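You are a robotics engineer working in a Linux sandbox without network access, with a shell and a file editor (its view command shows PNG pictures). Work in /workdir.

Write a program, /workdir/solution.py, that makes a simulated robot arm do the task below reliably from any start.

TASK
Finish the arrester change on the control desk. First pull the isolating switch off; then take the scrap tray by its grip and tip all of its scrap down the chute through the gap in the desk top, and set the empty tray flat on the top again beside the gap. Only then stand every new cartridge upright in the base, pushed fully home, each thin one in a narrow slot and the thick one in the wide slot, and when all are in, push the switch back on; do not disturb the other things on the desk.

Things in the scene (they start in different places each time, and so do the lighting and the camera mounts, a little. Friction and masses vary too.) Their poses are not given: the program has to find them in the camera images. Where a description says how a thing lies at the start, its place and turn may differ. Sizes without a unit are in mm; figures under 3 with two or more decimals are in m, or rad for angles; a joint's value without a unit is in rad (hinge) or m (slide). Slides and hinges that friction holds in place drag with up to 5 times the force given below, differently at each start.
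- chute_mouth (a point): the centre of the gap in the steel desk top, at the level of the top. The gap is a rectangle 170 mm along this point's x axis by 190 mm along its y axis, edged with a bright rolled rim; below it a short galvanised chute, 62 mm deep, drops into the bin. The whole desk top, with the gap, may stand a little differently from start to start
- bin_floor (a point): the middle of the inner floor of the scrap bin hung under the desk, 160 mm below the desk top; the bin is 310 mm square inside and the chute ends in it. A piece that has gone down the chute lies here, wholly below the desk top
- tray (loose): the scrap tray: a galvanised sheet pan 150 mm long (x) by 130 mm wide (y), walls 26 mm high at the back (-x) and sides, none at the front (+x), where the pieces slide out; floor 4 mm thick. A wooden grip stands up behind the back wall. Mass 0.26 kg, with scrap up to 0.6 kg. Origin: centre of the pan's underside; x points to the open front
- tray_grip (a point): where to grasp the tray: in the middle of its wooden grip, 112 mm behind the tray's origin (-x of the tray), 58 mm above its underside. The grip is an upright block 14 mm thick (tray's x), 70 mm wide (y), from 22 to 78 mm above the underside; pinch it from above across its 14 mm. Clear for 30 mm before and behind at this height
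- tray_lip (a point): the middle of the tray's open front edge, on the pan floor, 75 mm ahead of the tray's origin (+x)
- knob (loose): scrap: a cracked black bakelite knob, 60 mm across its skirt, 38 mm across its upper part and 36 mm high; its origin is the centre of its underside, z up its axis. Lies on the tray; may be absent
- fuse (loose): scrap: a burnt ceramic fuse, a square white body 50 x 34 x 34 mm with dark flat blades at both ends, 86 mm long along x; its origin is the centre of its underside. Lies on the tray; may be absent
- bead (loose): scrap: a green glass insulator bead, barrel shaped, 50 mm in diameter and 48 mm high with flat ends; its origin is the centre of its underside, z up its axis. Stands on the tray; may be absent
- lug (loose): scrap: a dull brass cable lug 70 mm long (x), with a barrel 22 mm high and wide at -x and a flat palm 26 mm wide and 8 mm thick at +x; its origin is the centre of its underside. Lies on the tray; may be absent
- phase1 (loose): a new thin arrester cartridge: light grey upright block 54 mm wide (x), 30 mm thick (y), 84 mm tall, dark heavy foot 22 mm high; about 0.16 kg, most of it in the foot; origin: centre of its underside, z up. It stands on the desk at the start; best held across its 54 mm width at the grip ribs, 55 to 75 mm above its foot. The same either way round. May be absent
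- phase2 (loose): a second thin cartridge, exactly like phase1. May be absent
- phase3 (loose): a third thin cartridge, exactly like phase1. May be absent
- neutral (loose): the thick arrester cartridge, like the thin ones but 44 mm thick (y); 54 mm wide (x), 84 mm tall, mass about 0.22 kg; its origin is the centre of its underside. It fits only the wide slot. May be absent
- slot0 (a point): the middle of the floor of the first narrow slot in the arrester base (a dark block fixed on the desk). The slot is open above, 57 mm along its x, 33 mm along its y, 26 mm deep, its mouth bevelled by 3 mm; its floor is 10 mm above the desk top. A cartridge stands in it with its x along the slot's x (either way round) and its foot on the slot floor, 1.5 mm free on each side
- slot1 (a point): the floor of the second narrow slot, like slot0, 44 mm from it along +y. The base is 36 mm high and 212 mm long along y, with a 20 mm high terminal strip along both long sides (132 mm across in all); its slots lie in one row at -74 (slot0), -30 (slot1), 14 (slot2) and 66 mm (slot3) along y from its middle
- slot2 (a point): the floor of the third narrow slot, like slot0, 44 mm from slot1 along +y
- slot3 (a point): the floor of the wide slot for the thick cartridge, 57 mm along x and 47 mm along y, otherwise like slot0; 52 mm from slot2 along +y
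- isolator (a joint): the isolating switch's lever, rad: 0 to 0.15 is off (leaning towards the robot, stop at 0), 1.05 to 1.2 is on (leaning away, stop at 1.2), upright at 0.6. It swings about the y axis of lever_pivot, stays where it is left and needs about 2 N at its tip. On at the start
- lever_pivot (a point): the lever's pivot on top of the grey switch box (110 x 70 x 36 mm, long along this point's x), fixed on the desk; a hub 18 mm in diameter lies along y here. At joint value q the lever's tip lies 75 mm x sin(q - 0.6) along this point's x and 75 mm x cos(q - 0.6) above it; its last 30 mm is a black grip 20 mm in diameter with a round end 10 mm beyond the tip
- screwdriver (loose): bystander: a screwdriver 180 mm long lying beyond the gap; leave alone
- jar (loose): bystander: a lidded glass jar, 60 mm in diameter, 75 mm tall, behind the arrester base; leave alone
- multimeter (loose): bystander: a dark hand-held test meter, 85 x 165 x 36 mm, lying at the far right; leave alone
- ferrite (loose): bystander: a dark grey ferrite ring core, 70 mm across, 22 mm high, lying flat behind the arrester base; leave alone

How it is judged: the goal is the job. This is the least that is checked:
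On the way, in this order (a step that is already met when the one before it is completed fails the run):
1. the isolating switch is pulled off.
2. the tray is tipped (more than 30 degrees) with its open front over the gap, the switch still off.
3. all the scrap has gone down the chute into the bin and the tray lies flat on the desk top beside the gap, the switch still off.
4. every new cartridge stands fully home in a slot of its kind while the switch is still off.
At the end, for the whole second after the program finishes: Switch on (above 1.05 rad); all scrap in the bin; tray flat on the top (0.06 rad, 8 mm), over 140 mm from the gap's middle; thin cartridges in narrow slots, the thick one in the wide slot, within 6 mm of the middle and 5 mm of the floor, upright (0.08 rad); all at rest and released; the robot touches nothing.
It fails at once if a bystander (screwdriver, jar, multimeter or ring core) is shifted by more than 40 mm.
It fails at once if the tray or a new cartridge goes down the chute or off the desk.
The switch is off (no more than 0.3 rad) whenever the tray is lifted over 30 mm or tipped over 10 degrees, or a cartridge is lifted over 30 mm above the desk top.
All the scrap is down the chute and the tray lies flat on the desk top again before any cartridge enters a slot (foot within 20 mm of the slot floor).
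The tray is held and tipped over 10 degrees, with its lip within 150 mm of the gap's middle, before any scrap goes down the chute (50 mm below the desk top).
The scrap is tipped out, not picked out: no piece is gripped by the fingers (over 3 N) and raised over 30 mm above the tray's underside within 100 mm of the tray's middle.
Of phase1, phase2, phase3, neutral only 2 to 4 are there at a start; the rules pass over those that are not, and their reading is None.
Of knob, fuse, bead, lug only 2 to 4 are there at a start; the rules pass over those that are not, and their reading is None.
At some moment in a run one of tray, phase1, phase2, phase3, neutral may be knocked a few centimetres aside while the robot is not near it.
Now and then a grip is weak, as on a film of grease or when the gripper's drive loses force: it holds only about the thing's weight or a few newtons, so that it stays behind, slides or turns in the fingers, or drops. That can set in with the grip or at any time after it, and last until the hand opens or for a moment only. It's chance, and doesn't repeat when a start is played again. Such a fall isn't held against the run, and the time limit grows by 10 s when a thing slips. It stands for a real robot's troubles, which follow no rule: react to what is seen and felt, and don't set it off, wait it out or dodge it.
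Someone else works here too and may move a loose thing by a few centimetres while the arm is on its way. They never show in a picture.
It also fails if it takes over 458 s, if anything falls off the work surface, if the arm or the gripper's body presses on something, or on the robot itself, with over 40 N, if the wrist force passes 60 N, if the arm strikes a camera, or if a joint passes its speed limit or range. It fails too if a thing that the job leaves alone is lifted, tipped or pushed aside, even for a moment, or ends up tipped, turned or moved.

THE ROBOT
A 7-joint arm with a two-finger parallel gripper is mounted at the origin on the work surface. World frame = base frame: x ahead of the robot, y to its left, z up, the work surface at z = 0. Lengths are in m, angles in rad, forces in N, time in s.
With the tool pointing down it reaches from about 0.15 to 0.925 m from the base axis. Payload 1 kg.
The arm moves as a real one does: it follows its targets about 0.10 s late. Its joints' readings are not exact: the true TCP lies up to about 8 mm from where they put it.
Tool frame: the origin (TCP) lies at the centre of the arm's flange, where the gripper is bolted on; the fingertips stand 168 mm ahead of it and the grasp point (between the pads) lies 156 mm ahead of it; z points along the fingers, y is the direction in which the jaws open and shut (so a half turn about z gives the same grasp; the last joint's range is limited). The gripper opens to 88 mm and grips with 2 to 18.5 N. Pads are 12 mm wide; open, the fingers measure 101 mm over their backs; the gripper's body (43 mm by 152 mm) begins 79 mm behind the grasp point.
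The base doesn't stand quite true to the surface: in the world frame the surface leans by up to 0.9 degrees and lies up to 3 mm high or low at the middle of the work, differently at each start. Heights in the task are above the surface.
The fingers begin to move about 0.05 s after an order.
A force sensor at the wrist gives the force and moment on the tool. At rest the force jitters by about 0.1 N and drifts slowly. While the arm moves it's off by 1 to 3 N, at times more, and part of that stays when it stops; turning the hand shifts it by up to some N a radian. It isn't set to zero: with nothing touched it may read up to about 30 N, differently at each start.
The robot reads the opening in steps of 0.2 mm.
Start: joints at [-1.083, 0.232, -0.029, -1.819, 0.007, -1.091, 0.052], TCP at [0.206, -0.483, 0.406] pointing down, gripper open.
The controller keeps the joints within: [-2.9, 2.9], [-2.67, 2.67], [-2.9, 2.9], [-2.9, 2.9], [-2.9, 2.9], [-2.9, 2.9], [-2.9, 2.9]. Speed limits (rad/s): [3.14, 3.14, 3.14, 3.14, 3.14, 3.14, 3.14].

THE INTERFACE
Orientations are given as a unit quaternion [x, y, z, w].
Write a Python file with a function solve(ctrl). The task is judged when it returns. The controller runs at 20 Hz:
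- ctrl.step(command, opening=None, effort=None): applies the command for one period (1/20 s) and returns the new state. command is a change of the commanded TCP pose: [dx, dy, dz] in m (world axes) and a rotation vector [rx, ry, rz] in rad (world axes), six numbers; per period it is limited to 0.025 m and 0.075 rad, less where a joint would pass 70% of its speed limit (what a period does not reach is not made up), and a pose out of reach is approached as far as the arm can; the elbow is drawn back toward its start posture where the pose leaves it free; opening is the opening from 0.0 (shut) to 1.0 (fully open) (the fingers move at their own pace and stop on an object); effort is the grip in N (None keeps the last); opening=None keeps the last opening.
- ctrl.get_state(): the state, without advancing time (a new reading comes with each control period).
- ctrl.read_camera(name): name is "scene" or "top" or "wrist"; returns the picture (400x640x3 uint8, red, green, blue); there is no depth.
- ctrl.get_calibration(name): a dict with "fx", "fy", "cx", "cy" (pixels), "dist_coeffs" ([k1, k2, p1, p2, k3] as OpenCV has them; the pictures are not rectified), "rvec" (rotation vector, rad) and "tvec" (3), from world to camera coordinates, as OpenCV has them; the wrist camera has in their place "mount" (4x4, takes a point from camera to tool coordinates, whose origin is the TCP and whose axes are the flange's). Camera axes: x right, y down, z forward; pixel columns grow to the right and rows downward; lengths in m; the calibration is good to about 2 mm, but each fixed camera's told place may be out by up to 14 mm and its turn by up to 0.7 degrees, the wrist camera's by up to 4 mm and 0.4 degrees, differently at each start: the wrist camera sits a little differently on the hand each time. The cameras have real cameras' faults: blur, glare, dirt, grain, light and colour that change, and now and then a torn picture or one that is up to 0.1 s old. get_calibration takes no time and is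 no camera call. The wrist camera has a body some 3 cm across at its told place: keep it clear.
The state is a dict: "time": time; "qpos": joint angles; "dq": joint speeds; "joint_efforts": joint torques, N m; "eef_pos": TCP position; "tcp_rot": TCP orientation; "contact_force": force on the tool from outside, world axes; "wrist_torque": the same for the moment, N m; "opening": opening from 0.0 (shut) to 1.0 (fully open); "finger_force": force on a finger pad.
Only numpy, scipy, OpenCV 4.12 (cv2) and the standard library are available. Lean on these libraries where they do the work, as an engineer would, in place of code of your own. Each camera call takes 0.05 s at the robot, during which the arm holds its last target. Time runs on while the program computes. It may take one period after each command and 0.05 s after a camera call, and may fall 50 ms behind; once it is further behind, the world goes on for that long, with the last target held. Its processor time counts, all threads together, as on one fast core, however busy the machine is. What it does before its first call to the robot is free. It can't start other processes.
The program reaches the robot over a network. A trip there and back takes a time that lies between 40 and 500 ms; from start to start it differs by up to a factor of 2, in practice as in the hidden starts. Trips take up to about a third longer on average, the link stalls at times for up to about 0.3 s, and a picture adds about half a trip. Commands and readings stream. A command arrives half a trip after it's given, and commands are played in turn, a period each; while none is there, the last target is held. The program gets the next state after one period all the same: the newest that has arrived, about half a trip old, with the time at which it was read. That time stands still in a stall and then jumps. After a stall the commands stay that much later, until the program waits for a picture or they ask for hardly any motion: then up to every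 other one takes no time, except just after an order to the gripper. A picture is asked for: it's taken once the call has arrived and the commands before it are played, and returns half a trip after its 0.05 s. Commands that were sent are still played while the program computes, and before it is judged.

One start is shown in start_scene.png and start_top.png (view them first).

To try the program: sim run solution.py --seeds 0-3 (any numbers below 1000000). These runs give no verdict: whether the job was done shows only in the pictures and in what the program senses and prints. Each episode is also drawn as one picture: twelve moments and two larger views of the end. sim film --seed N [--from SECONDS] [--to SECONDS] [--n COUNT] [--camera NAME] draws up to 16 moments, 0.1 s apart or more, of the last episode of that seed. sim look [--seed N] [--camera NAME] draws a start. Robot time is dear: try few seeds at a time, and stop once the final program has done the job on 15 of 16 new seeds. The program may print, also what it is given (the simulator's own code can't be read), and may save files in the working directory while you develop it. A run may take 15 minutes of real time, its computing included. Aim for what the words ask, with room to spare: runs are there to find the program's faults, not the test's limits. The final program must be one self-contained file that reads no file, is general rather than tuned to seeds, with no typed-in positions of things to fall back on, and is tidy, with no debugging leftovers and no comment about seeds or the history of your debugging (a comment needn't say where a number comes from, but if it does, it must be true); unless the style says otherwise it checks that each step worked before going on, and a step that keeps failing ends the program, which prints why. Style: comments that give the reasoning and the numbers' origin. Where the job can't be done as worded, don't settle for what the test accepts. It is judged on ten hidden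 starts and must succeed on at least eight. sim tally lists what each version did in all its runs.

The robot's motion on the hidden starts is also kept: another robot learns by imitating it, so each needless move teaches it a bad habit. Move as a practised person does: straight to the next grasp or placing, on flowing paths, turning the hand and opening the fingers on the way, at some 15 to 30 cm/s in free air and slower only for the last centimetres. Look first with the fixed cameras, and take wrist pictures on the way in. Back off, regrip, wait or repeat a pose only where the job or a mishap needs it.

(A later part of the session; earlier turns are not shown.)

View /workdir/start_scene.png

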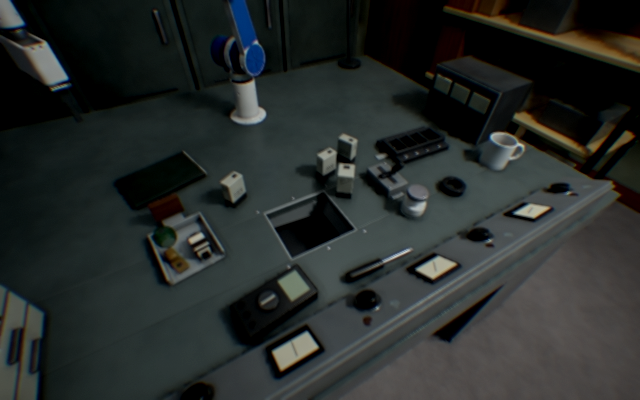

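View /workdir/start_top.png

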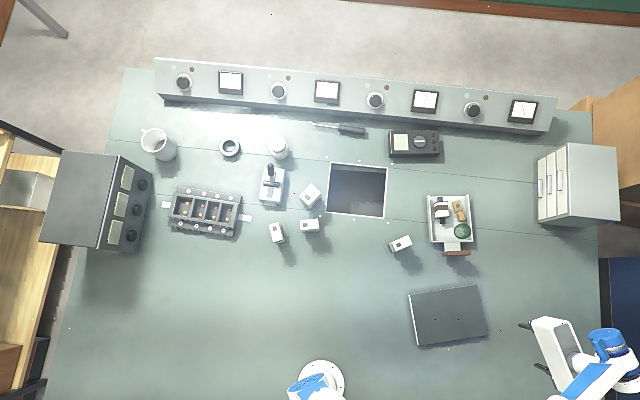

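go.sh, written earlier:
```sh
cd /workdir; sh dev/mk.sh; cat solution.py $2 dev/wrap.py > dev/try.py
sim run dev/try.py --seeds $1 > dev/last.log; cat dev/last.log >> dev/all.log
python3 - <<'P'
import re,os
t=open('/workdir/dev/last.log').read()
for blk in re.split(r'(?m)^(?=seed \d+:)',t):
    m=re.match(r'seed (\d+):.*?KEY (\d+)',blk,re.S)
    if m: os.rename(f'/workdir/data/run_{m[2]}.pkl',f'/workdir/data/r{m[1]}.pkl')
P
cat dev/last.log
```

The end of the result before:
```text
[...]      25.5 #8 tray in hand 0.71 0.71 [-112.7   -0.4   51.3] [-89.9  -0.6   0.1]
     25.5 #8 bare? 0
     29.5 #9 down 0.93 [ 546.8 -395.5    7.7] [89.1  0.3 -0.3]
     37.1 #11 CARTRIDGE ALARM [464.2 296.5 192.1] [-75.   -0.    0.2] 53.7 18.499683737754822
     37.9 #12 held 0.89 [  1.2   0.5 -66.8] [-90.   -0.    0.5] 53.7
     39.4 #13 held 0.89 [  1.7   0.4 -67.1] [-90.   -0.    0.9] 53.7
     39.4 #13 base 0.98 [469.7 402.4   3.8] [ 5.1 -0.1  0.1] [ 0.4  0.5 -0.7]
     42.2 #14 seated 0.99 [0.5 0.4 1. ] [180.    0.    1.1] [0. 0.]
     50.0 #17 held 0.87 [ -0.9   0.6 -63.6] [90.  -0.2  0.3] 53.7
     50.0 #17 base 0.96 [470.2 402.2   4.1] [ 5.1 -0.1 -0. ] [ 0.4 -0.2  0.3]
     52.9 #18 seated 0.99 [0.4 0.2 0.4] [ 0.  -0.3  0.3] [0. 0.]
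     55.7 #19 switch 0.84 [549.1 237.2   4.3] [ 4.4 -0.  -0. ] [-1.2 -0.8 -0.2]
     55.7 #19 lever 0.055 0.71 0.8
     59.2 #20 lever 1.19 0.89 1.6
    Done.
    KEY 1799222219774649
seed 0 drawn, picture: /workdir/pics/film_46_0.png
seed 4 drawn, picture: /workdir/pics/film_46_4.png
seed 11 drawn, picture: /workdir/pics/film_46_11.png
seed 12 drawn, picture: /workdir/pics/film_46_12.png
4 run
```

```bash
cd /workdir/dev; python3 ins.py 11 10 11 15; python3 ins.py 0 10 14
```

View /workdir/pics/film_46_11.png

```text
-- 10 [' 29.7 #10 held 0.87 [  0.6   0.2 -62.6] [90.   0.1  0.1] 54.0', ' 29.7 #10 base 0.8 [438.8 318.8  -0.5] [-10.4  -0.    0. ] [ 1.7  1.7 -0.9]', ' 31.6 #10 caught [-2.7 -1.8 19.2] 24.9']
29.73 [-1.9 -1.6 47.8] [0. 0. 0.] [0. 0. 0.] 18.4
30.62 [ 0.   1.2 31.6] [ 0.1  0.2 -0.8] [-1. -1. -0.] 18.4
30.76 [ 0.1  1.3 26.2] [-0.4 -0.3 -0.2] [ 0. -0. -1.] 18.4
30.88 [ 0.8  1.8 24.9] [-2.  -1.1 14.4] [-14.  50.   0.] 18.4
31.02 [ 2.2  3.3 24.9] [-2.4 -2.  19. ] [-18.  74.   1.] 18.4
31.18 [ 2.6  3.6 24.9] [-2.8 -1.8 19.5] [-17.  76.   1.] 18.3
31.28 [ 2.6  3.6 24.9] [-3.  -1.7 19.3] [-16.  75.   1.] 18.3
31.38 [ 2.6  3.6 24.9] [-3.  -1.9 19.1] [-16.  76.   0.] 18.3
31.48 [ 2.6  3.6 24.9] [-2.6 -1.8 19.1] [-17.  77.   1.] 18.3
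31.59 [ 2.5  3.7 24.9] [-2.8 -1.7 19.4] [-16.  76.   1.] 18.3
31.72 [ 2.5  3.6 24.9] [-2.7 -1.8 19.4] [-16.  76.  -0.] 18.3
31.85 [ 2.5  3.6 24.9] [-2.7 -1.8 19.6] [-15.  78.   0.] 18.3
31.98 [ 2.5  3.7 24.9] [-2.8 -1.8 19.1] [-15.  76.   2.] 18.3
32.08 [ 2.5  3.6 25. ] [-1.6 -0.9 14.8] [-6. 49.  1.] 18.4
32.23 [ 0.4  1.6 25.3] [-0.6 -0.5 -0.2] [-1.  0. -1.] 18.4
32.32 [-1.9 -0.9 29.1] [-0.3 -0.8 -1.1] [-4.  4. -1.] 18.4
-- 11 [' 33.0 #11 held 0.87 [  0.4   0.1 -62.7] [90.   0.2  0.2] 54.0', ' 33.0 #11 base 0.8 [438.5 318.5  -0.4] [-10.5  -0.    0. ] [-0.3 -0.3  0.2]']
32.99 [-0.1  0.7 46.1] [0. 0. 0.] [0. 0. 0.] 18.4
33.79 [-0.2 -0.8 31.8] [-0.4 -0.3 -0.3] [ 2. -0. -0.] 18.4
33.89 [-0.4 -1.  27.3] [ 0.1 -0.6 -0.2] [ 1. -1. -2.] 18.4
33.98 [-0.4 -1.1 24.1] [ 0.2 -0.   0.4] [ 1. -0.  0.] 18.4
34.09 [-0.5 -1.1 21.2] [-0.2 -0.5 -0.1] [ 2. -1. -0.] 18.4
34.18 [-0.5 -1.1 19.8] [ 0.  -0.2  0. ] [ 2. -1.  0.] 18.4
34.32 [-0.5 -1.2 19.2] [-0.2  0.2  0.1] [ 1. -1. -0.] 18.4
34.42 [-0.6 -1.4 19.1] [-0.4  0.2  0.1] [ 1. -0. -0.] 18.4
34.52 [-0.6 -1.3 18.7] [-0.3 -0.1  0.2] [ 1.  0. -0.] 18.4
34.61 [-0.3 -1.  17.3] [-0.4 -0.1  0.1] [ 0.  0. -0.] 18.4
34.73 [-0.3 -0.6 13. ] [-0.2  0.5 -0.2] [ 2.  2. -1.] 18.4
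34.90 [-0.4 -1.2  4.5] [ 0.1 -0.2 -0. ] [1. 1. 0.] 18.4
35.58 [-0.3 -1.  -0.9] [-0.8 -0.2  7.4] [-1. 35. -0.] 18.4
-- 15 [' 43.4 #15 held 0.91 [  1.8   0.1 -60.3] [90.   0.   0.2] 53.7', ' 43.4 #15 base 0.78 [437.6 321.2  -0.5] [-10.2  -0.    0.1] [-0.9  2.7 -0.1]']
43.39 [ 1.6 -4.3 48.9] [0. 0. 0.] [0. 0. 0.] 18.5
44.28 [-0.5  0.2 31.3] [0.  0.4 0.6] [ 1. -2. -1.] 18.5
44.38 [-0.4  0.3 27.3] [0.  0.2 0.2] [ 2. -2.  0.] 18.5
44.55 [-0.4  0.2 22.2] [-0.7  0.8  0.3] [ 0. -1. -0.] 18.5
44.64 [-0.4  0.2 20.7] [-0.4  0.5  0.4] [ 0. -2. -1.] 18.5
44.85 [-0.4  0.2 19.4] [0.1 0.2 0.1] [ 1. -2.  1.] 18.5
44.95 [-0.6  0.1 18.9] [-0.   0.3 -0.2] [ 0. -1.  1.] 18.5
45.10 [-0.4  0.1 19. ] [ 0.2  0.4 -0. ] [ 1. -2.  0.] 18.5
45.20 [-0.3  0.4 18.4] [-0.3  0.2 -0.3] [ 0. -1.  1.] 18.5
45.29 [-0.1  0.8 17. ] [0.  0.7 0.6] [ 1. -1.  1.] 18.5
45.40 [-0.1  0.8 12.1] [0.2 1.  0.7] [ 1. -2. -0.] 18.5
46.09 [1.  1.2 0.4] [-2.1 -0.5 10.7] [-12.  18.   0.] 18.5
-- 10 [' 29.3 #10 held 0.89 [ -1.2   0.4 -62.7] [90.  -0.1  0.9] 53.7', ' 29.3 #10 base 0.86 [549.  397.8  11.2] [3.7 0.  0.2] [ 1.2 -0.6  1.9]']
29.27 [-0.7  1.5 45.3] [0. 0. 0.] [0. 0. 0.] 18.5
30.07 [-0.5  0.4 32.9] [ 0.1 -0.   0.1] [-1. -1. -0.] 18.5
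30.32 [-0.6  0.2 22.7] [ 0.1  0.1 -0.1] [-0. -1. -1.] 18.5
30.42 [-0.6  0.2 20.8] [ 0.4  0.1 -0.2] [-1. -0. -1.] 18.5
30.53 [-0.5  0.3 20.2] [0.2 0.  0.4] [-1. -1. -0.] 18.5
30.69 [-0.4  0.3 19.4] [-0.   0.1  0.2] [-1. -1. -1.] 18.5
30.79 [-0.5  0.2 19.3] [0.  0.4 0.3] [ 1. -0.  0.] 18.5
30.88 [-0.5  0.2 19.1] [-0.   0.2  0.5] [ 1. -1.  0.] 18.5
30.98 [-0.3  0.4 18.4] [-0.3  0.1  0.5] [ 1. -1.  0.] 18.5
31.13 [-0.3  0.4 12.9] [ 0.2 -0.2  0.4] [ 0. -2. -0.] 18.5
31.23 [-0.6  0.2  7.6] [ 0.6  0.8 -0.2] [ 0. -1. -1.] 18.5
31.77 [0.2 0.5 0.5] [-1.4 -0.6  8.1] [-15.  32.   0.] 18.5
-- 14 [' 39.4 #14 held 0.8 [  1.4   0.6 -62.5] [90.  -0.1  0.1] 53.7', ' 39.4 #14 base 0.87 [548.3 394.6  11.7] [ 3.7 -0.1  0.1] [-0.6 -3.2  0.5]']
39.35 [ 0.3  4.5 46.7] [0. 0. 0.] [0. 0. 0.] 18.5
40.22 [-0.1  0.6 30.3] [-0.1 -0.1  0.2] [-2.  1.  2.] 18.5
40.31 [-0.2  0.4 26.6] [ 0.1  0.4 -0.4] [-0. -1.  1.] 18.5
40.42 [-0.2  0.7 23.6] [-0.1  0.2  0.1] [-0.  1.  2.] 18.5
40.54 [-0.3  0.6 20.9] [ 0.4 -0.1  0.2] [-0.  0.  1.] 18.5
40.66 [-0.5  0.3 19.5] [ 0.6 -0.2  0.2] [-0.  0.  2.] 18.5
40.77 [-1.1  0.1 18.9] [0.  0.  0.1] [-1. -0.  1.] 18.5
40.86 [-1.2 -0.1 18.8] [0.1 0.2 0.2] [-1. -0.  1.] 18.5
40.95 [-1.   0.1 19. ] [-0.2 -0.1  0. ] [-1.  1.  2.] 18.5
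41.08 [-0.4  0.4 18. ] [ 0.  -0.   0.4] [-1. -1.  1.] 18.5
41.22 [ 0.4  0.9 13.8] [ 0.  -0.3  0.2] [-1. -0.  1.] 18.5
41.35 [0.6 1.  7.2] [ 0.5  0.2 -0.5] [-2. -0.  2.] 18.5
41.87 [0.4 0.8 0.3] [-1.3 -0.4  7.3] [-10.  15.   1.] 18.5
```

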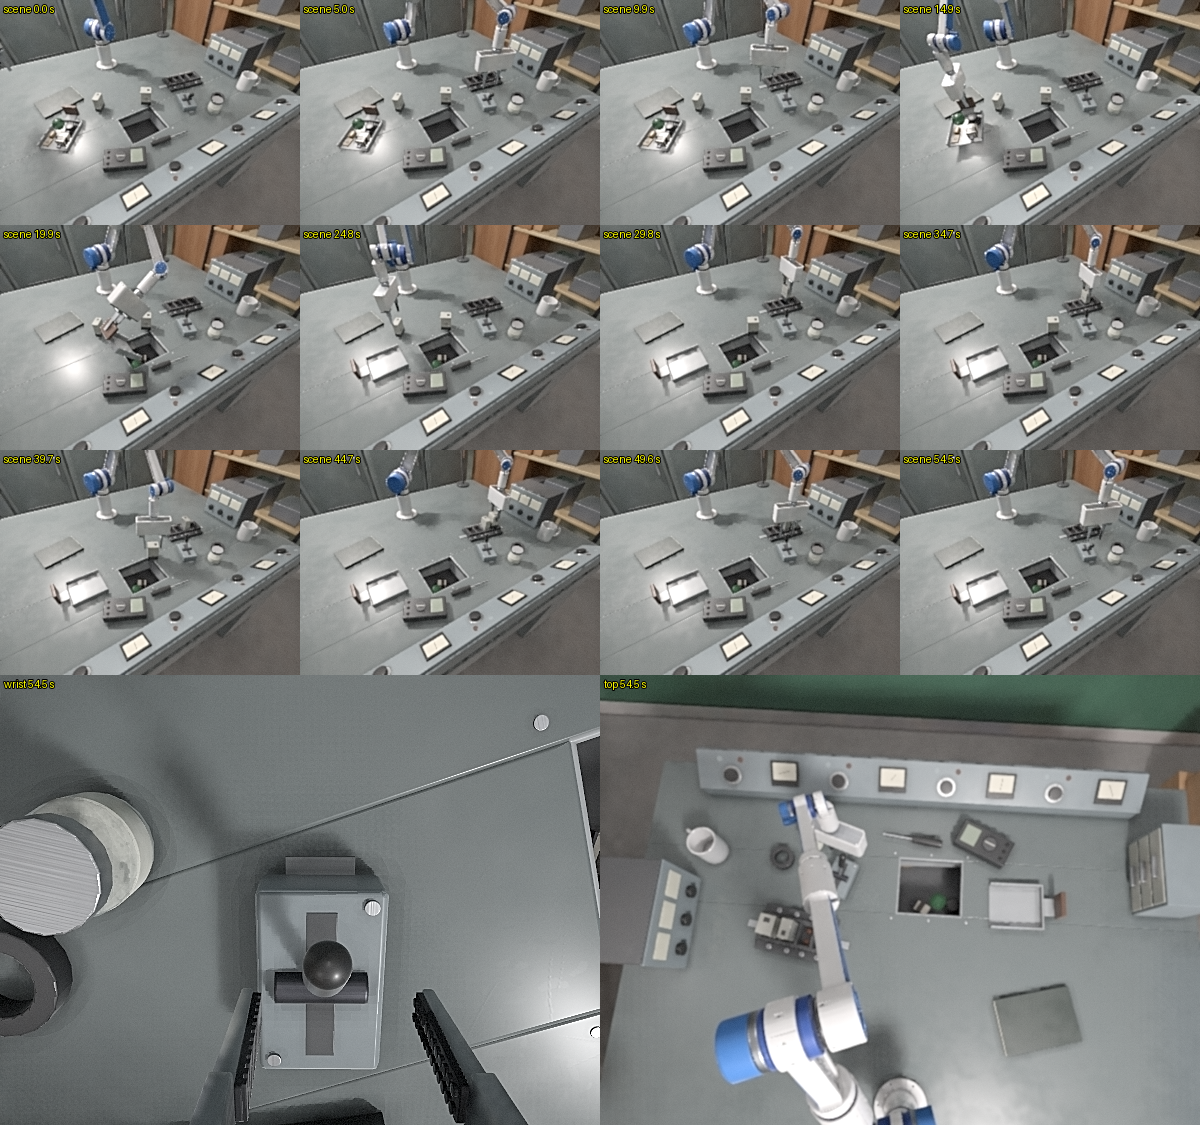

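```bash
cd /workdir/dev; cat > track2.py <<'E'
from off import *
for s in sys.argv[1:]:
    r=run(s); L=r['log']; st0=r['pics'][0][2]
    p=np.array(st0['eef_pos']); R=Rotation.from_quat(st0['tcp_rot']); C=[]
    for c,o,e,st in r['steps']:
        p=p+c[:3]; R=Rotation.from_rotvec(c[3:])*R; C.append(p+R.apply([0,0,.156+.062]))
    foot=lambda st: st['eef_pos']+Rotation.from_quat(st['tcp_rot']).apply([0,0,.218])
    for k,l in enumerate(L):
        if ' base ' not in l or '#0' in l: continue
        i=int(l.split()[1][1:]); n=r['pics'][i][3]; h=foot(r['pics'][i][2])
        m=next((m for m in range(n,n+40) if foot(r['steps'][m][3])[2]<h[2]-0.018),None)
        if m is None: continue
        print(s,i,'hover',((h-C[n-1])*1e3).round(1),'+6',((foot(r['steps'][n+6][3])-C[n-1])*1e3).round(1),'rim',((foot(r['steps'][m][3])-C[n+16])*1e3).round(1)[:2],'move',((C[n+16]-C[n-1])*1e3).round(1)[:2])
E
python3 track2.py 0 4 11 12 5 6
```

```text
0 10 hover [ 0.1 -0.6  1. ] +6 [ 0.1 -0.5  0.8] rim [-0.1 -0.6] move [ 0.4 -1.1]
0 14 hover [-0.1 -0.1  0.8] +6 [-0.1  0.3  0.7] rim [0.2 0.1] move [-0.4 -4.3]
4 10 hover [-0.2 -0.4  0.2] +6 [ 0.1 -0.1  0.4] rim [0.2 0.1] move [-2.1 -1.1]
4 14 hover [-0.3 -0.4  0.2] +6 [ 0.  -0.1  0.3] rim [ 0.2 -0. ] move [ 0.9 -0.5]
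11 10 hover [-0.1 -0.1  0.5] +6 [-0.1  0.4  0.3] rim [0.8 1. ] move [1.7 1.5]
11 11 hover [-0.   0.3  0.8] +6 [-0.   0.3  0.7] rim [-0.   0.3] move [-0.6 -1.7]
11 15 hover [-0.2 -0.   0.1] +6 [-0.1  0.   0.2] rim [-0.3 -0. ] move [-1.1  4.9]
12 13 hover [ 0.1 -0.4  0.5] +6 [ 0.1 -0.4  0.4] rim [-0.3 -0.6] move [-0.7  2.7]
12 17 hover [ 0.2 -0.2  0.7] +6 [ 0.  -0.5  0.3] rim [-0.1 -0.8] move [-0.7 -0.8]
5 10 hover [ 0.  -0.2  1.4] +6 [-0.   0.2  0.8] rim [0.2 0.3] move [ 1.  -1.5]
5 14 hover [0.1 0.1 0.2] +6 [0.2 0.1 0.7] rim [-0.1  0. ] move [-1.2 -0.5]
5 18 hover [ 0.2 -0.6  0.6] +6 [ 0.2 -0.8  0.7] rim [-0.1 -0.6] move [-1.9  2.3]
5 22 hover [-0.2 -0.   0.8] +6 [-0.   0.2  0.7] rim [0.2 0.2] move [ 0.6 -3.4]
6 10 hover [-0.  -0.6  0.8] +6 [-0.1 -0.2  0.4] rim [0.7 0.7] move [6.3 1.7]
6 14 hover [-0.4  0.1  0.4] +6 [-0.2  0.3  0.3] rim [-0.1  0.2] move [-1.8 -4.7]
6 18 hover [0.1 0.1 0.4] +6 [-0.1  0.2  0.3] rim [-0.3 -0.2] move [-1.6 -0.1]
6 22 hover [-0.4  0.1  0.5] +6 [-0.4  0.   0.1] rim [-0.5  1. ] move [-0.4 -0.2]
```

```bash
cd /workdir; python3 - <<'E'
import sys; sys.path.insert(0,'dev')
from ed import *
sub(J,'beyond = goal + 0.04 * np.sign(goal - self.angle)           # 3 mm more','beyond = goal + 0.06 * np.sign(goal - self.angle)           # 4.5 mm more')
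sub(J,'[(raised(at, 0.036), 0.08), (raised(at, 0.029), 0.05), (raised(at, 0.0195), CONTACT)]','[(raised(at, 0.039), 0.06), (raised(at, 0.03), 0.045), (raised(at, 0.0195), CONTACT)]')
E
cat > dev/drop.py <<'E'

_rng=np.random.default_rng(); _SAB={'t':None}
_bring=CartridgeWork.bring_to_slot
def _bring2(self,c,held):
    if not getattr(c,'sab',False):
        c.sab=True; d=np.linalg.norm(self.desk.slot_pose(self.slot_for(c))[:2,3]-self.arm.stance[:2])
        _SAB['t']=int((0.55+_rng.uniform(0,1)*(d/0.27+0.3))/0.05); log('WILL DROP',_SAB['t'],round(d,2))
    return _bring(self,c,held)
CartridgeWork.bring_to_slot=_bring2
_send=Arm.send
def _send2(self,stance):
    if _SAB['t'] is not None:
        _SAB['t']-=1
        if _SAB['t']==0: self.order={'opening':57.5/88}
        if _SAB['t']==-4: self.order={'opening':0.0}; _SAB['t']=None
    _send(self,stance)
Arm.send=_send2
E
sh dev/go.sh 5,6,13,14 dev/drop.py | grep -v -e '#[0-7] '
```

```text
seed 5: ran (89.72 s, 8.66 s of it while the program computed)
  peaks (forces smoothed over 0.04 s; joint_speed as a share of its limit): {'wrist_N': 37.98, 'joint_speed': 0.69}; upsets: ['neutral knocked at 61.9 s']
  printed:
     25.9 #8 wrist: [30 0.98 [ 513.2 -199.4   -0.3] [-59.8   0.    0. ]] [30 0.28 [ 501.9 -246.8    1.3] [-170.1   -0.     0. ]]
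     27.4 #9 top: [44 0.93 [468. 214.]] [30 0.90 [357. 331.]] [30 0.87 [432. -17.]]
     27.4 #9 WILL DROP 28 0.65
     29.4 #9 CARTRIDGE ALARM [397.2   5.8 173.7] [51.1 -0.3 -0.2] 57.4 0.0
    seating: a cartridge slipped out of the fingers
     31.1 #11 wrist: [44 0.41 [365.8  44.6   0.1] [-39.  -0.  -0.]]
     31.1 #11 anyhow 0.76 [394.6 -16.8  17.3] [ 50.2   0.3 -90.3]
     31.1 #11 stand clear [0.34 0.03 0.02 2.45 0.78 0.01] [ 0.34  0.    0.07  2.62 -0.8   0.  ] 0.074
     35.3 #12 top: [44 0.93 [468. 214.]] [30 0.90 [357. 331.]] [30 0.87 [432. -17.]] [44 0.78 [360.  13.]]
    seating: a cartridge had to be stood up in the clear first
     43.1 #13 CATCH UP [ 0.009  0.004  0.003  0.005 -0.062 -0.006]
     43.1 #13 wrist: [30 0.99 [332.3   6.2   1.3] [-119.2    0.    -0. ]] [30 0.93 [437.  -20.3  -0.9] [77.8 -0.1 -0.2]]
     45.7 #14 top: [44 0.93 [468. 214.]] [30 0.90 [357. 331.]] [30 0.87 [432. -17.]]
     49.2 #15 held 0.94 [ -2.5   0.4 -62.5] [89.9  0.1  0.4] 54.0
     49.2 #15 base 0.95 [496.4 430.6   9.6] [-1.7 -0.1  0.1] [ 1.3 -1.4  7.8]
     51.8 #16 seated 0.98 [0.1 0.8 0.6] [179.9   0.1   0.5] [0. 0.]
     54.4 #17 wrist: [30 0.99 [358.5 327.9   4.7] [-117.2    0.1    0.1]]
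     55.9 #18 top: [44 0.93 [468. 214.]] [30 0.87 [432. -17.]]
     55.9 #18 WILL DROP 22 0.16
     57.5 #18 CARTRIDGE ALARM [462.1 383.6 177.4] [104.2  -0.1  -0.1] 57.4 0.0
    seating: a cartridge slipped out of the fingers
     59.4 #20 wrist:
     59.4 #20 anyhow 0.63 [497.7 473.   50.5] [-95.9 -62.5   5.2]
    seating: a cartridge has been moved
     61.9 #21 wrist:
     61.9 #21 anyhow 0.62 [494.9 499.2  37.1] [ 3.6  0.  91.6]
     67.6 #22 top: [44 0.93 [483. 178.]] [30 0.88 [363. 382.]] [30 0.87 [432. -17.]]
     67.6 #22 anyhow 0.94 [499.4 487.5   8.5] [178.   -0.4 -26. ]
    seating: a cartridge is not where it was
     73.4 #23 wrist:
     73.4 #23 anyhow 0.69 [541.7 457.9  27.8] [-83.5  89.9  98.1]
    seating: the fingers cannot get at a cartridge
     75.4 #24 wrist:
     75.4 #24 anyhow 0.69 [539.1 460.6  28.2] [153.3  84.4 -26.2]
    seating: the fingers cannot get at a cartridge
     76.9 #25 wrist:
     76.9 #25 anyhow 0.68 [510.1 489.2  22. ] [ 89.2 -26.    1.1]
    seating: the fingers cannot get at a cartridge
     78.9 #26 wrist:
     78.9 #26 anyhow 0.66 [514.9 520.9  47.4] [-0.9  1.7 25.9]
     78.9 #26 stand clear [ 0.52  0.49  0.11 -1.6   0.29 -0.03] [ 0.34  0.36  0.07 -1.57 -0.16  0.  ] 0.074
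     81.8 #27 top: [44 0.93 [483. 178.]] [30 0.88 [363. 382.]] [30 0.87 [432. -17.]]
    seating: a cartridge slipped out of the fingers
     84.3 #28 wrist:
     84.3 #28 anyhow 0.67 [509.8 520.3  50.3] [-1.3  1.2 25.5]
     84.3 #28 stand clear [ 0.51  0.49  0.11 -1.6   0.29 -0.02] [ 0.34  0.36  0.07 -1.57 -0.16  0.  ] 0.074
     86.8 #29 top: [44 0.93 [483. 178.]] [30 0.88 [363. 382.]] [30 0.86 [432. -17.]]
    seating: a cartridge slipped out of the fingers
    Stopped: seating failed 8 times
    KEY 1799222393998555
seed 6: ran (70.99 s, 7.68 s of it while the program computed)
  peaks (forces smoothed over 0.04 s; joint_speed as a share of its limit): {'wrist_N': 15.21, 'joint_speed': 0.42}; upsets: ['tray knocked at 30.5 s']
  printed:
    emptying the tray: the tray is not where it was
     25.6 #8 tray in hand 0.81 0.81 [-112.4   -0.3   51.6] [-90.2  -0.8  -0.1]
     25.6 #8 bare? 7
     28.4 #9 down 0.94 [ 564.2 -314.5    4.9] [91.6 -0.4  0.4]
     31.3 #10 wrist: [44 0.83 [ 409.6 -140.3    6.1] [-83.4  -0.    0. ]]
     32.8 #11 top: [30 0.91 [384. 286.]] [30 0.84 [495.  67.]] [30 0.82 [462.  -5.]]
     32.8 #11 WILL DROP 60 0.6
     37.0 #12 shifted? 0.28 0.67 [ -1.2  -0.1 -83.4] [-90.   -0.   -1.3]
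     37.0 #12 held 0.67 [ -1.2  -0.1 -83.4] [-90.   -0.   -1.3] 54.2
     37.0 #12 base 0.76 [546.5 383.8   9.4] [ 5.4 -0.   0.2] [6.  1.7 4.3]
     40.0 #12 caught [-1.4 -1.1  6.5] 23.8
    seating: the cartridge caught on the slot's rim
     41.4 #13 shifted? 0.7 0.71 [ -1.   -0.3 -84.3] [-90.   -0.   -0.4]
     41.4 #13 held 0.7 [ -1.4  -0.2 -83.7] [-90.   -0.   -1.4] 54.2
     41.4 #13 base 0.77 [546.6 383.7   9.4] [ 5.5 -0.   0.1] [ 0.1 -0.1  0. ]
     44.2 #13 caught [-0.4 -0.4  9. ] 23.3
    seating: the cartridge caught on the slot's rim
     45.8 #14 shifted? 0.7 0.72 [ -1.3  -0.3 -84.3] [-89.9  -0.   -0.8]
     45.8 #14 held 0.7 [ -1.4  -0.3 -83.7] [-90.   -0.   -1.5] 54.2
     45.8 #14 base 0.77 [546.5 383.9   9.3] [ 5.5 -0.   0.1] [-0.1  0.1 -0.1]
     48.7 #14 caught [-0.8 -0.2  8.7] 23.3
    seating: the cartridge caught on the slot's rim
     50.2 #15 shifted? 0.69 0.68 [ -1.5  -0.3 -83.9] [-89.9  -0.   -1.4]
     50.2 #15 held 0.69 [ -1.5  -0.3 -83.9] [-89.9  -0.   -1.5] 54.2
     50.2 #15 base 0.8 [546.6 383.9  10.1] [ 5.4 -0.1  0.1] [0.1 0.  0.7]
     53.1 #15 caught [-0.6 -0.5  8.5] 22.2
    seating: the cartridge caught on the slot's rim
     54.6 #16 shifted? 0.69 0.69 [ -1.1  -0.3 -84.4] [-89.9  -0.   -0.5]
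     54.6 #16 held 0.69 [ -1.5  -0.3 -83.8] [-89.9  -0.1  -1.5] 54.2
     54.6 #16 base 0.78 [546.4 384.3   9.5] [ 5.5 -0.   0.1] [-0.2  0.4 -0.5]
     57.4 #16 caught [-0.4 -0.8  8.9] 22.6
    seating: the cartridge caught on the slot's rim
     58.8 #17 shifted? 0.69 0.69 [ -1.4  -0.3 -83.8] [-89.9  -0.   -1.4]
     58.8 #17 held 0.69 [ -1.5  -0.4 -83.8] [-89.9  -0.1  -1.5] 54.2
     58.8 #17 base 0.79 [546.5 383.8   9.8] [ 5.5 -0.   0.1] [ 0.1 -0.5  0.2]
     62.5 #18 seated 0.69 [7.  0.5 2.6] [179.9  -0.1  -1.3] [0. 0.]
    seating: the cartridge is not home
     64.2 #19 shifted? 0.69 0.69 [ -1.   -0.3 -84.3] [-89.9  -0.   -0.4]
     64.2 #19 held 0.69 [ -1.5  -0.4 -83.9] [-89.9  -0.1  -1.4] 54.2
     64.2 #19 base 0.79 [546.8 383.9   9.8] [ 5.5 -0.   0.1] [0.3 0.  0. ]
     67.9 #20 seated 0.68 [6.8 0.5 2.6] [-180.    -0.    -1.2] [0. 0.]
    seating: the cartridge is not home
    Stopped: a cartridge does not go into its slot
    KEY 1799222375535688
seed 13: ran (73.18 s, 2.92 s of it while the program computed)
  peaks (forces smoothed over 0.04 s; joint_speed as a share of its limit): {'wrist_N': 20.4, 'joint_speed': 0.35}; upsets: ['phase3 was moved 32 mm at 4.0 s', 'tray knocked at 53.4 s']
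  printed:
     25.1 #8 wrist: [30 0.99 [424.3  83.6   5. ] [-20.4  -0.1   0. ]]
     26.6 #9 top: [44 0.46 [690. 253.]]
     26.6 #9 WILL DROP 39 0.31
     29.3 #9 CARTRIDGE ALARM [533.2 359.9 152.4] [79.8 -0.2 -0.1] 57.4 0.0
    seating: a cartridge slipped out of the fingers
     31.6 #11 wrist: [30 0.00 [549.7 490.1   5.5] [82.4 -0.  -0. ]] [44 0.40 [653.2 319.    5.3] [137.7  -0.    0. ]]
     31.6 #11 anyhow 0.91 [532.4 305.1  32. ] [-10.   -1.1 -27.3]
     31.6 #11 stand clear [ 0.54  0.34  0.09  1.39  0.32 -0.02] [ 0.39  0.32  0.07  1.57 -0.16 -0.  ] 0.074
     34.1 #12 top: [44 0.89 [390. 211.]] [44 0.46 [690. 253.]]
    seating: a cartridge had to be stood up in the clear first
     40.0 #13 wrist: [30 1.00 [383.8 358.8   8.6] [23.4 -0.  -0. ]]
     42.0 #14 top: [44 0.89 [390. 211.]]
     44.3 #15 held 0.9 [  0.1   0.4 -64. ] [-90.   -0.1   0.2] 53.7
     44.3 #15 base 0.97 [537.3 359.    7.7] [-9.9 -0.2  0.1] [ 0.6 -1.9  2.1]
     47.1 #16 seated 0.96 [0.1 0.8 0.3] [ 0.  -0.   0.2] [0. 0.]
     49.6 #17 wrist: [44 0.99 [392.4 210.9   6.6] [-4.4 -0.  -0. ]]
     51.2 #18 top: [44 0.48 [690. 250.]]
     51.2 #18 WILL DROP 35 0.26
     51.6 #18 CARTRIDGE ALARM [392.3 210.9  69.9] [85.6 -0.   0. ] 54.0 7.9215748608112335
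     52.3 #19 shifted? 0.44 0.99 [ -0.9   0.3 -78.4] [-90.1  -0.   -0.2]
     52.3 #19 held 0.99 [ -0.9   0.3 -78.4] [-90.1  -0.   -0.2] 54.0
    seating: the grip on a cartridge went weak
     56.4 #20 wrist: [44 0.99 [392.3 210.9   5.7] [-4.4 -0.   0. ]]
     58.2 #21 top: [44 0.48 [690. 250.]]
     61.3 #22 held 0.88 [ -0.1   0.5 -66.5] [-90.   -0.1  -0.1] 53.7
     61.3 #22 base 0.97 [537.4 358.6   8.1] [-10.   -0.1   0.1] [ 0.1 -0.5  0.4]
     64.0 #23 seated 1.0 [0.5 0.6 0.1] [-0.1 -0.1 -0.4] [0. 0.]
     67.0 #24 switch 0.82 [665.5 131.6   5.2] [13.4 -0.   0. ] [-1.1  0.7 -0.4]
     67.0 #24 lever 0.075 0.72 0.5
     70.3 #25 lever 1.2 0.97 2.9
    Done.
    KEY 1799222384568647
seed 14: ran (43.48 s, 7.84 s of it while the program computed)
  peaks (forces smoothed over 0.04 s; joint_speed as a share of its limit): {'wrist_N': 8.22, 'joint_speed': 0.34}
  printed:
     24.5 #8 wrist: [30 0.99 [433.6 104.1   2.8] [32.6 -0.1  0. ]] [30 0.28 [443.2 162.9   4.6] [-73.5  -0.   -0. ]]
     26.1 #9 top: [44 0.52 [678. 250.]]
     26.1 #9 WILL DROP 24 0.28
     26.5 #9 CARTRIDGE ALARM [433.6 104.1  66.3] [-57.4  -0.    0. ] 54.0 5.649918839335442
     27.1 #10 shifted? 0.37 0.98 [  0.3   0.7 -77.4] [90.  -0.   0.1]
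     27.1 #10 held 0.98 [  0.3   0.7 -77.4] [90.  -0.   0.1] 54.0
    seating: the grip on a cartridge went weak
     31.2 #11 wrist: [44 0.55 [400.1 126.5   3. ] [-28.5  -0.1   0. ]] [30 0.29 [528.6 206.6   3.8] [178.4  -0.    0. ]]
     31.2 #11 anyhow 0.87 [423.9 120.6  20.9] [ 59.6  -1.9 -93.6]
    seating: the fingers cannot get at a cartridge
     33.4 #12 wrist: [30 0.96 [396.3 211.9  -0.1] [-13.5  -0.1   0.1]] [44 0.46 [389.9 135.1   1.4] [-29.5  -0.    0.1]]
     33.4 #12 anyhow 0.88 [423.8 121.1  21.4] [ 59.8  -2.1 -94.5]
    seating: the fingers cannot get at a cartridge
     34.9 #13 wrist: [30 0.96 [396.1 212.2   0.1] [-13.4  -0.1   0.1]] [30 0.35 [392.1 141.4   3.1] [-29.  -0.   0.]]
     34.9 #13 anyhow 0.88 [423.8 121.2  22. ] [-120.3    2.    94.7]
    seating: the fingers cannot get at a cartridge
     36.4 #14 wrist: [30 0.96 [396.4 212.3   0.2] [-13.4  -0.1   0.1]] [44 0.51 [388.9 135.9   2.2] [-29.6  -0.    0.1]]
     36.4 #14 anyhow 0.86 [424.2 121.3  22.7] [-120.2    2.2   94.9]
    seating: the fingers cannot get at a cartridge
     37.8 #15 wrist: [30 0.96 [396.2 212.    0.4] [-13.6  -0.1   0.1]] [44 0.50 [388.6 135.8   2.1] [-29.4  -0.    0. ]]
     37.8 #15 anyhow 0.89 [424.1 121.1  22.1] [ 59.9  -1.9 -94. ]
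    seating: the fingers cannot get at a cartridge
     39.2 #16 wrist: [30 0.95 [396.5 211.9   0.7] [-13.9  -0.1   0.1]]
     39.2 #16 anyhow 0.85 [424.7 120.5  25.7] [ 59.8  -1.6 -95.7]
    seating: the fingers cannot get at a cartridge
     40.7 #17 wrist: [30 0.96 [396.3 212.1   0.3] [-13.6  -0.1   0.1]] [44 0.50 [388.7 135.9   2.2] [-29.3   0.    0.1]]
     40.7 #17 anyhow 0.87 [424.3 120.7  24.7] [-120.3    1.5   95.7]
    seating: the fingers cannot get at a cartridge
    Stopped: seating failed 8 times
    KEY 1799222345867443
seed 5 drawn, picture: /workdir/pics/film_50_5.png
seed 6 drawn, picture: /workdir/pics/film_50_6.png
seed 13 drawn, picture: /workdir/pics/film_50_13.png
seed 14 drawn, picture: /workdir/pics/film_50_14.png
4 run
```

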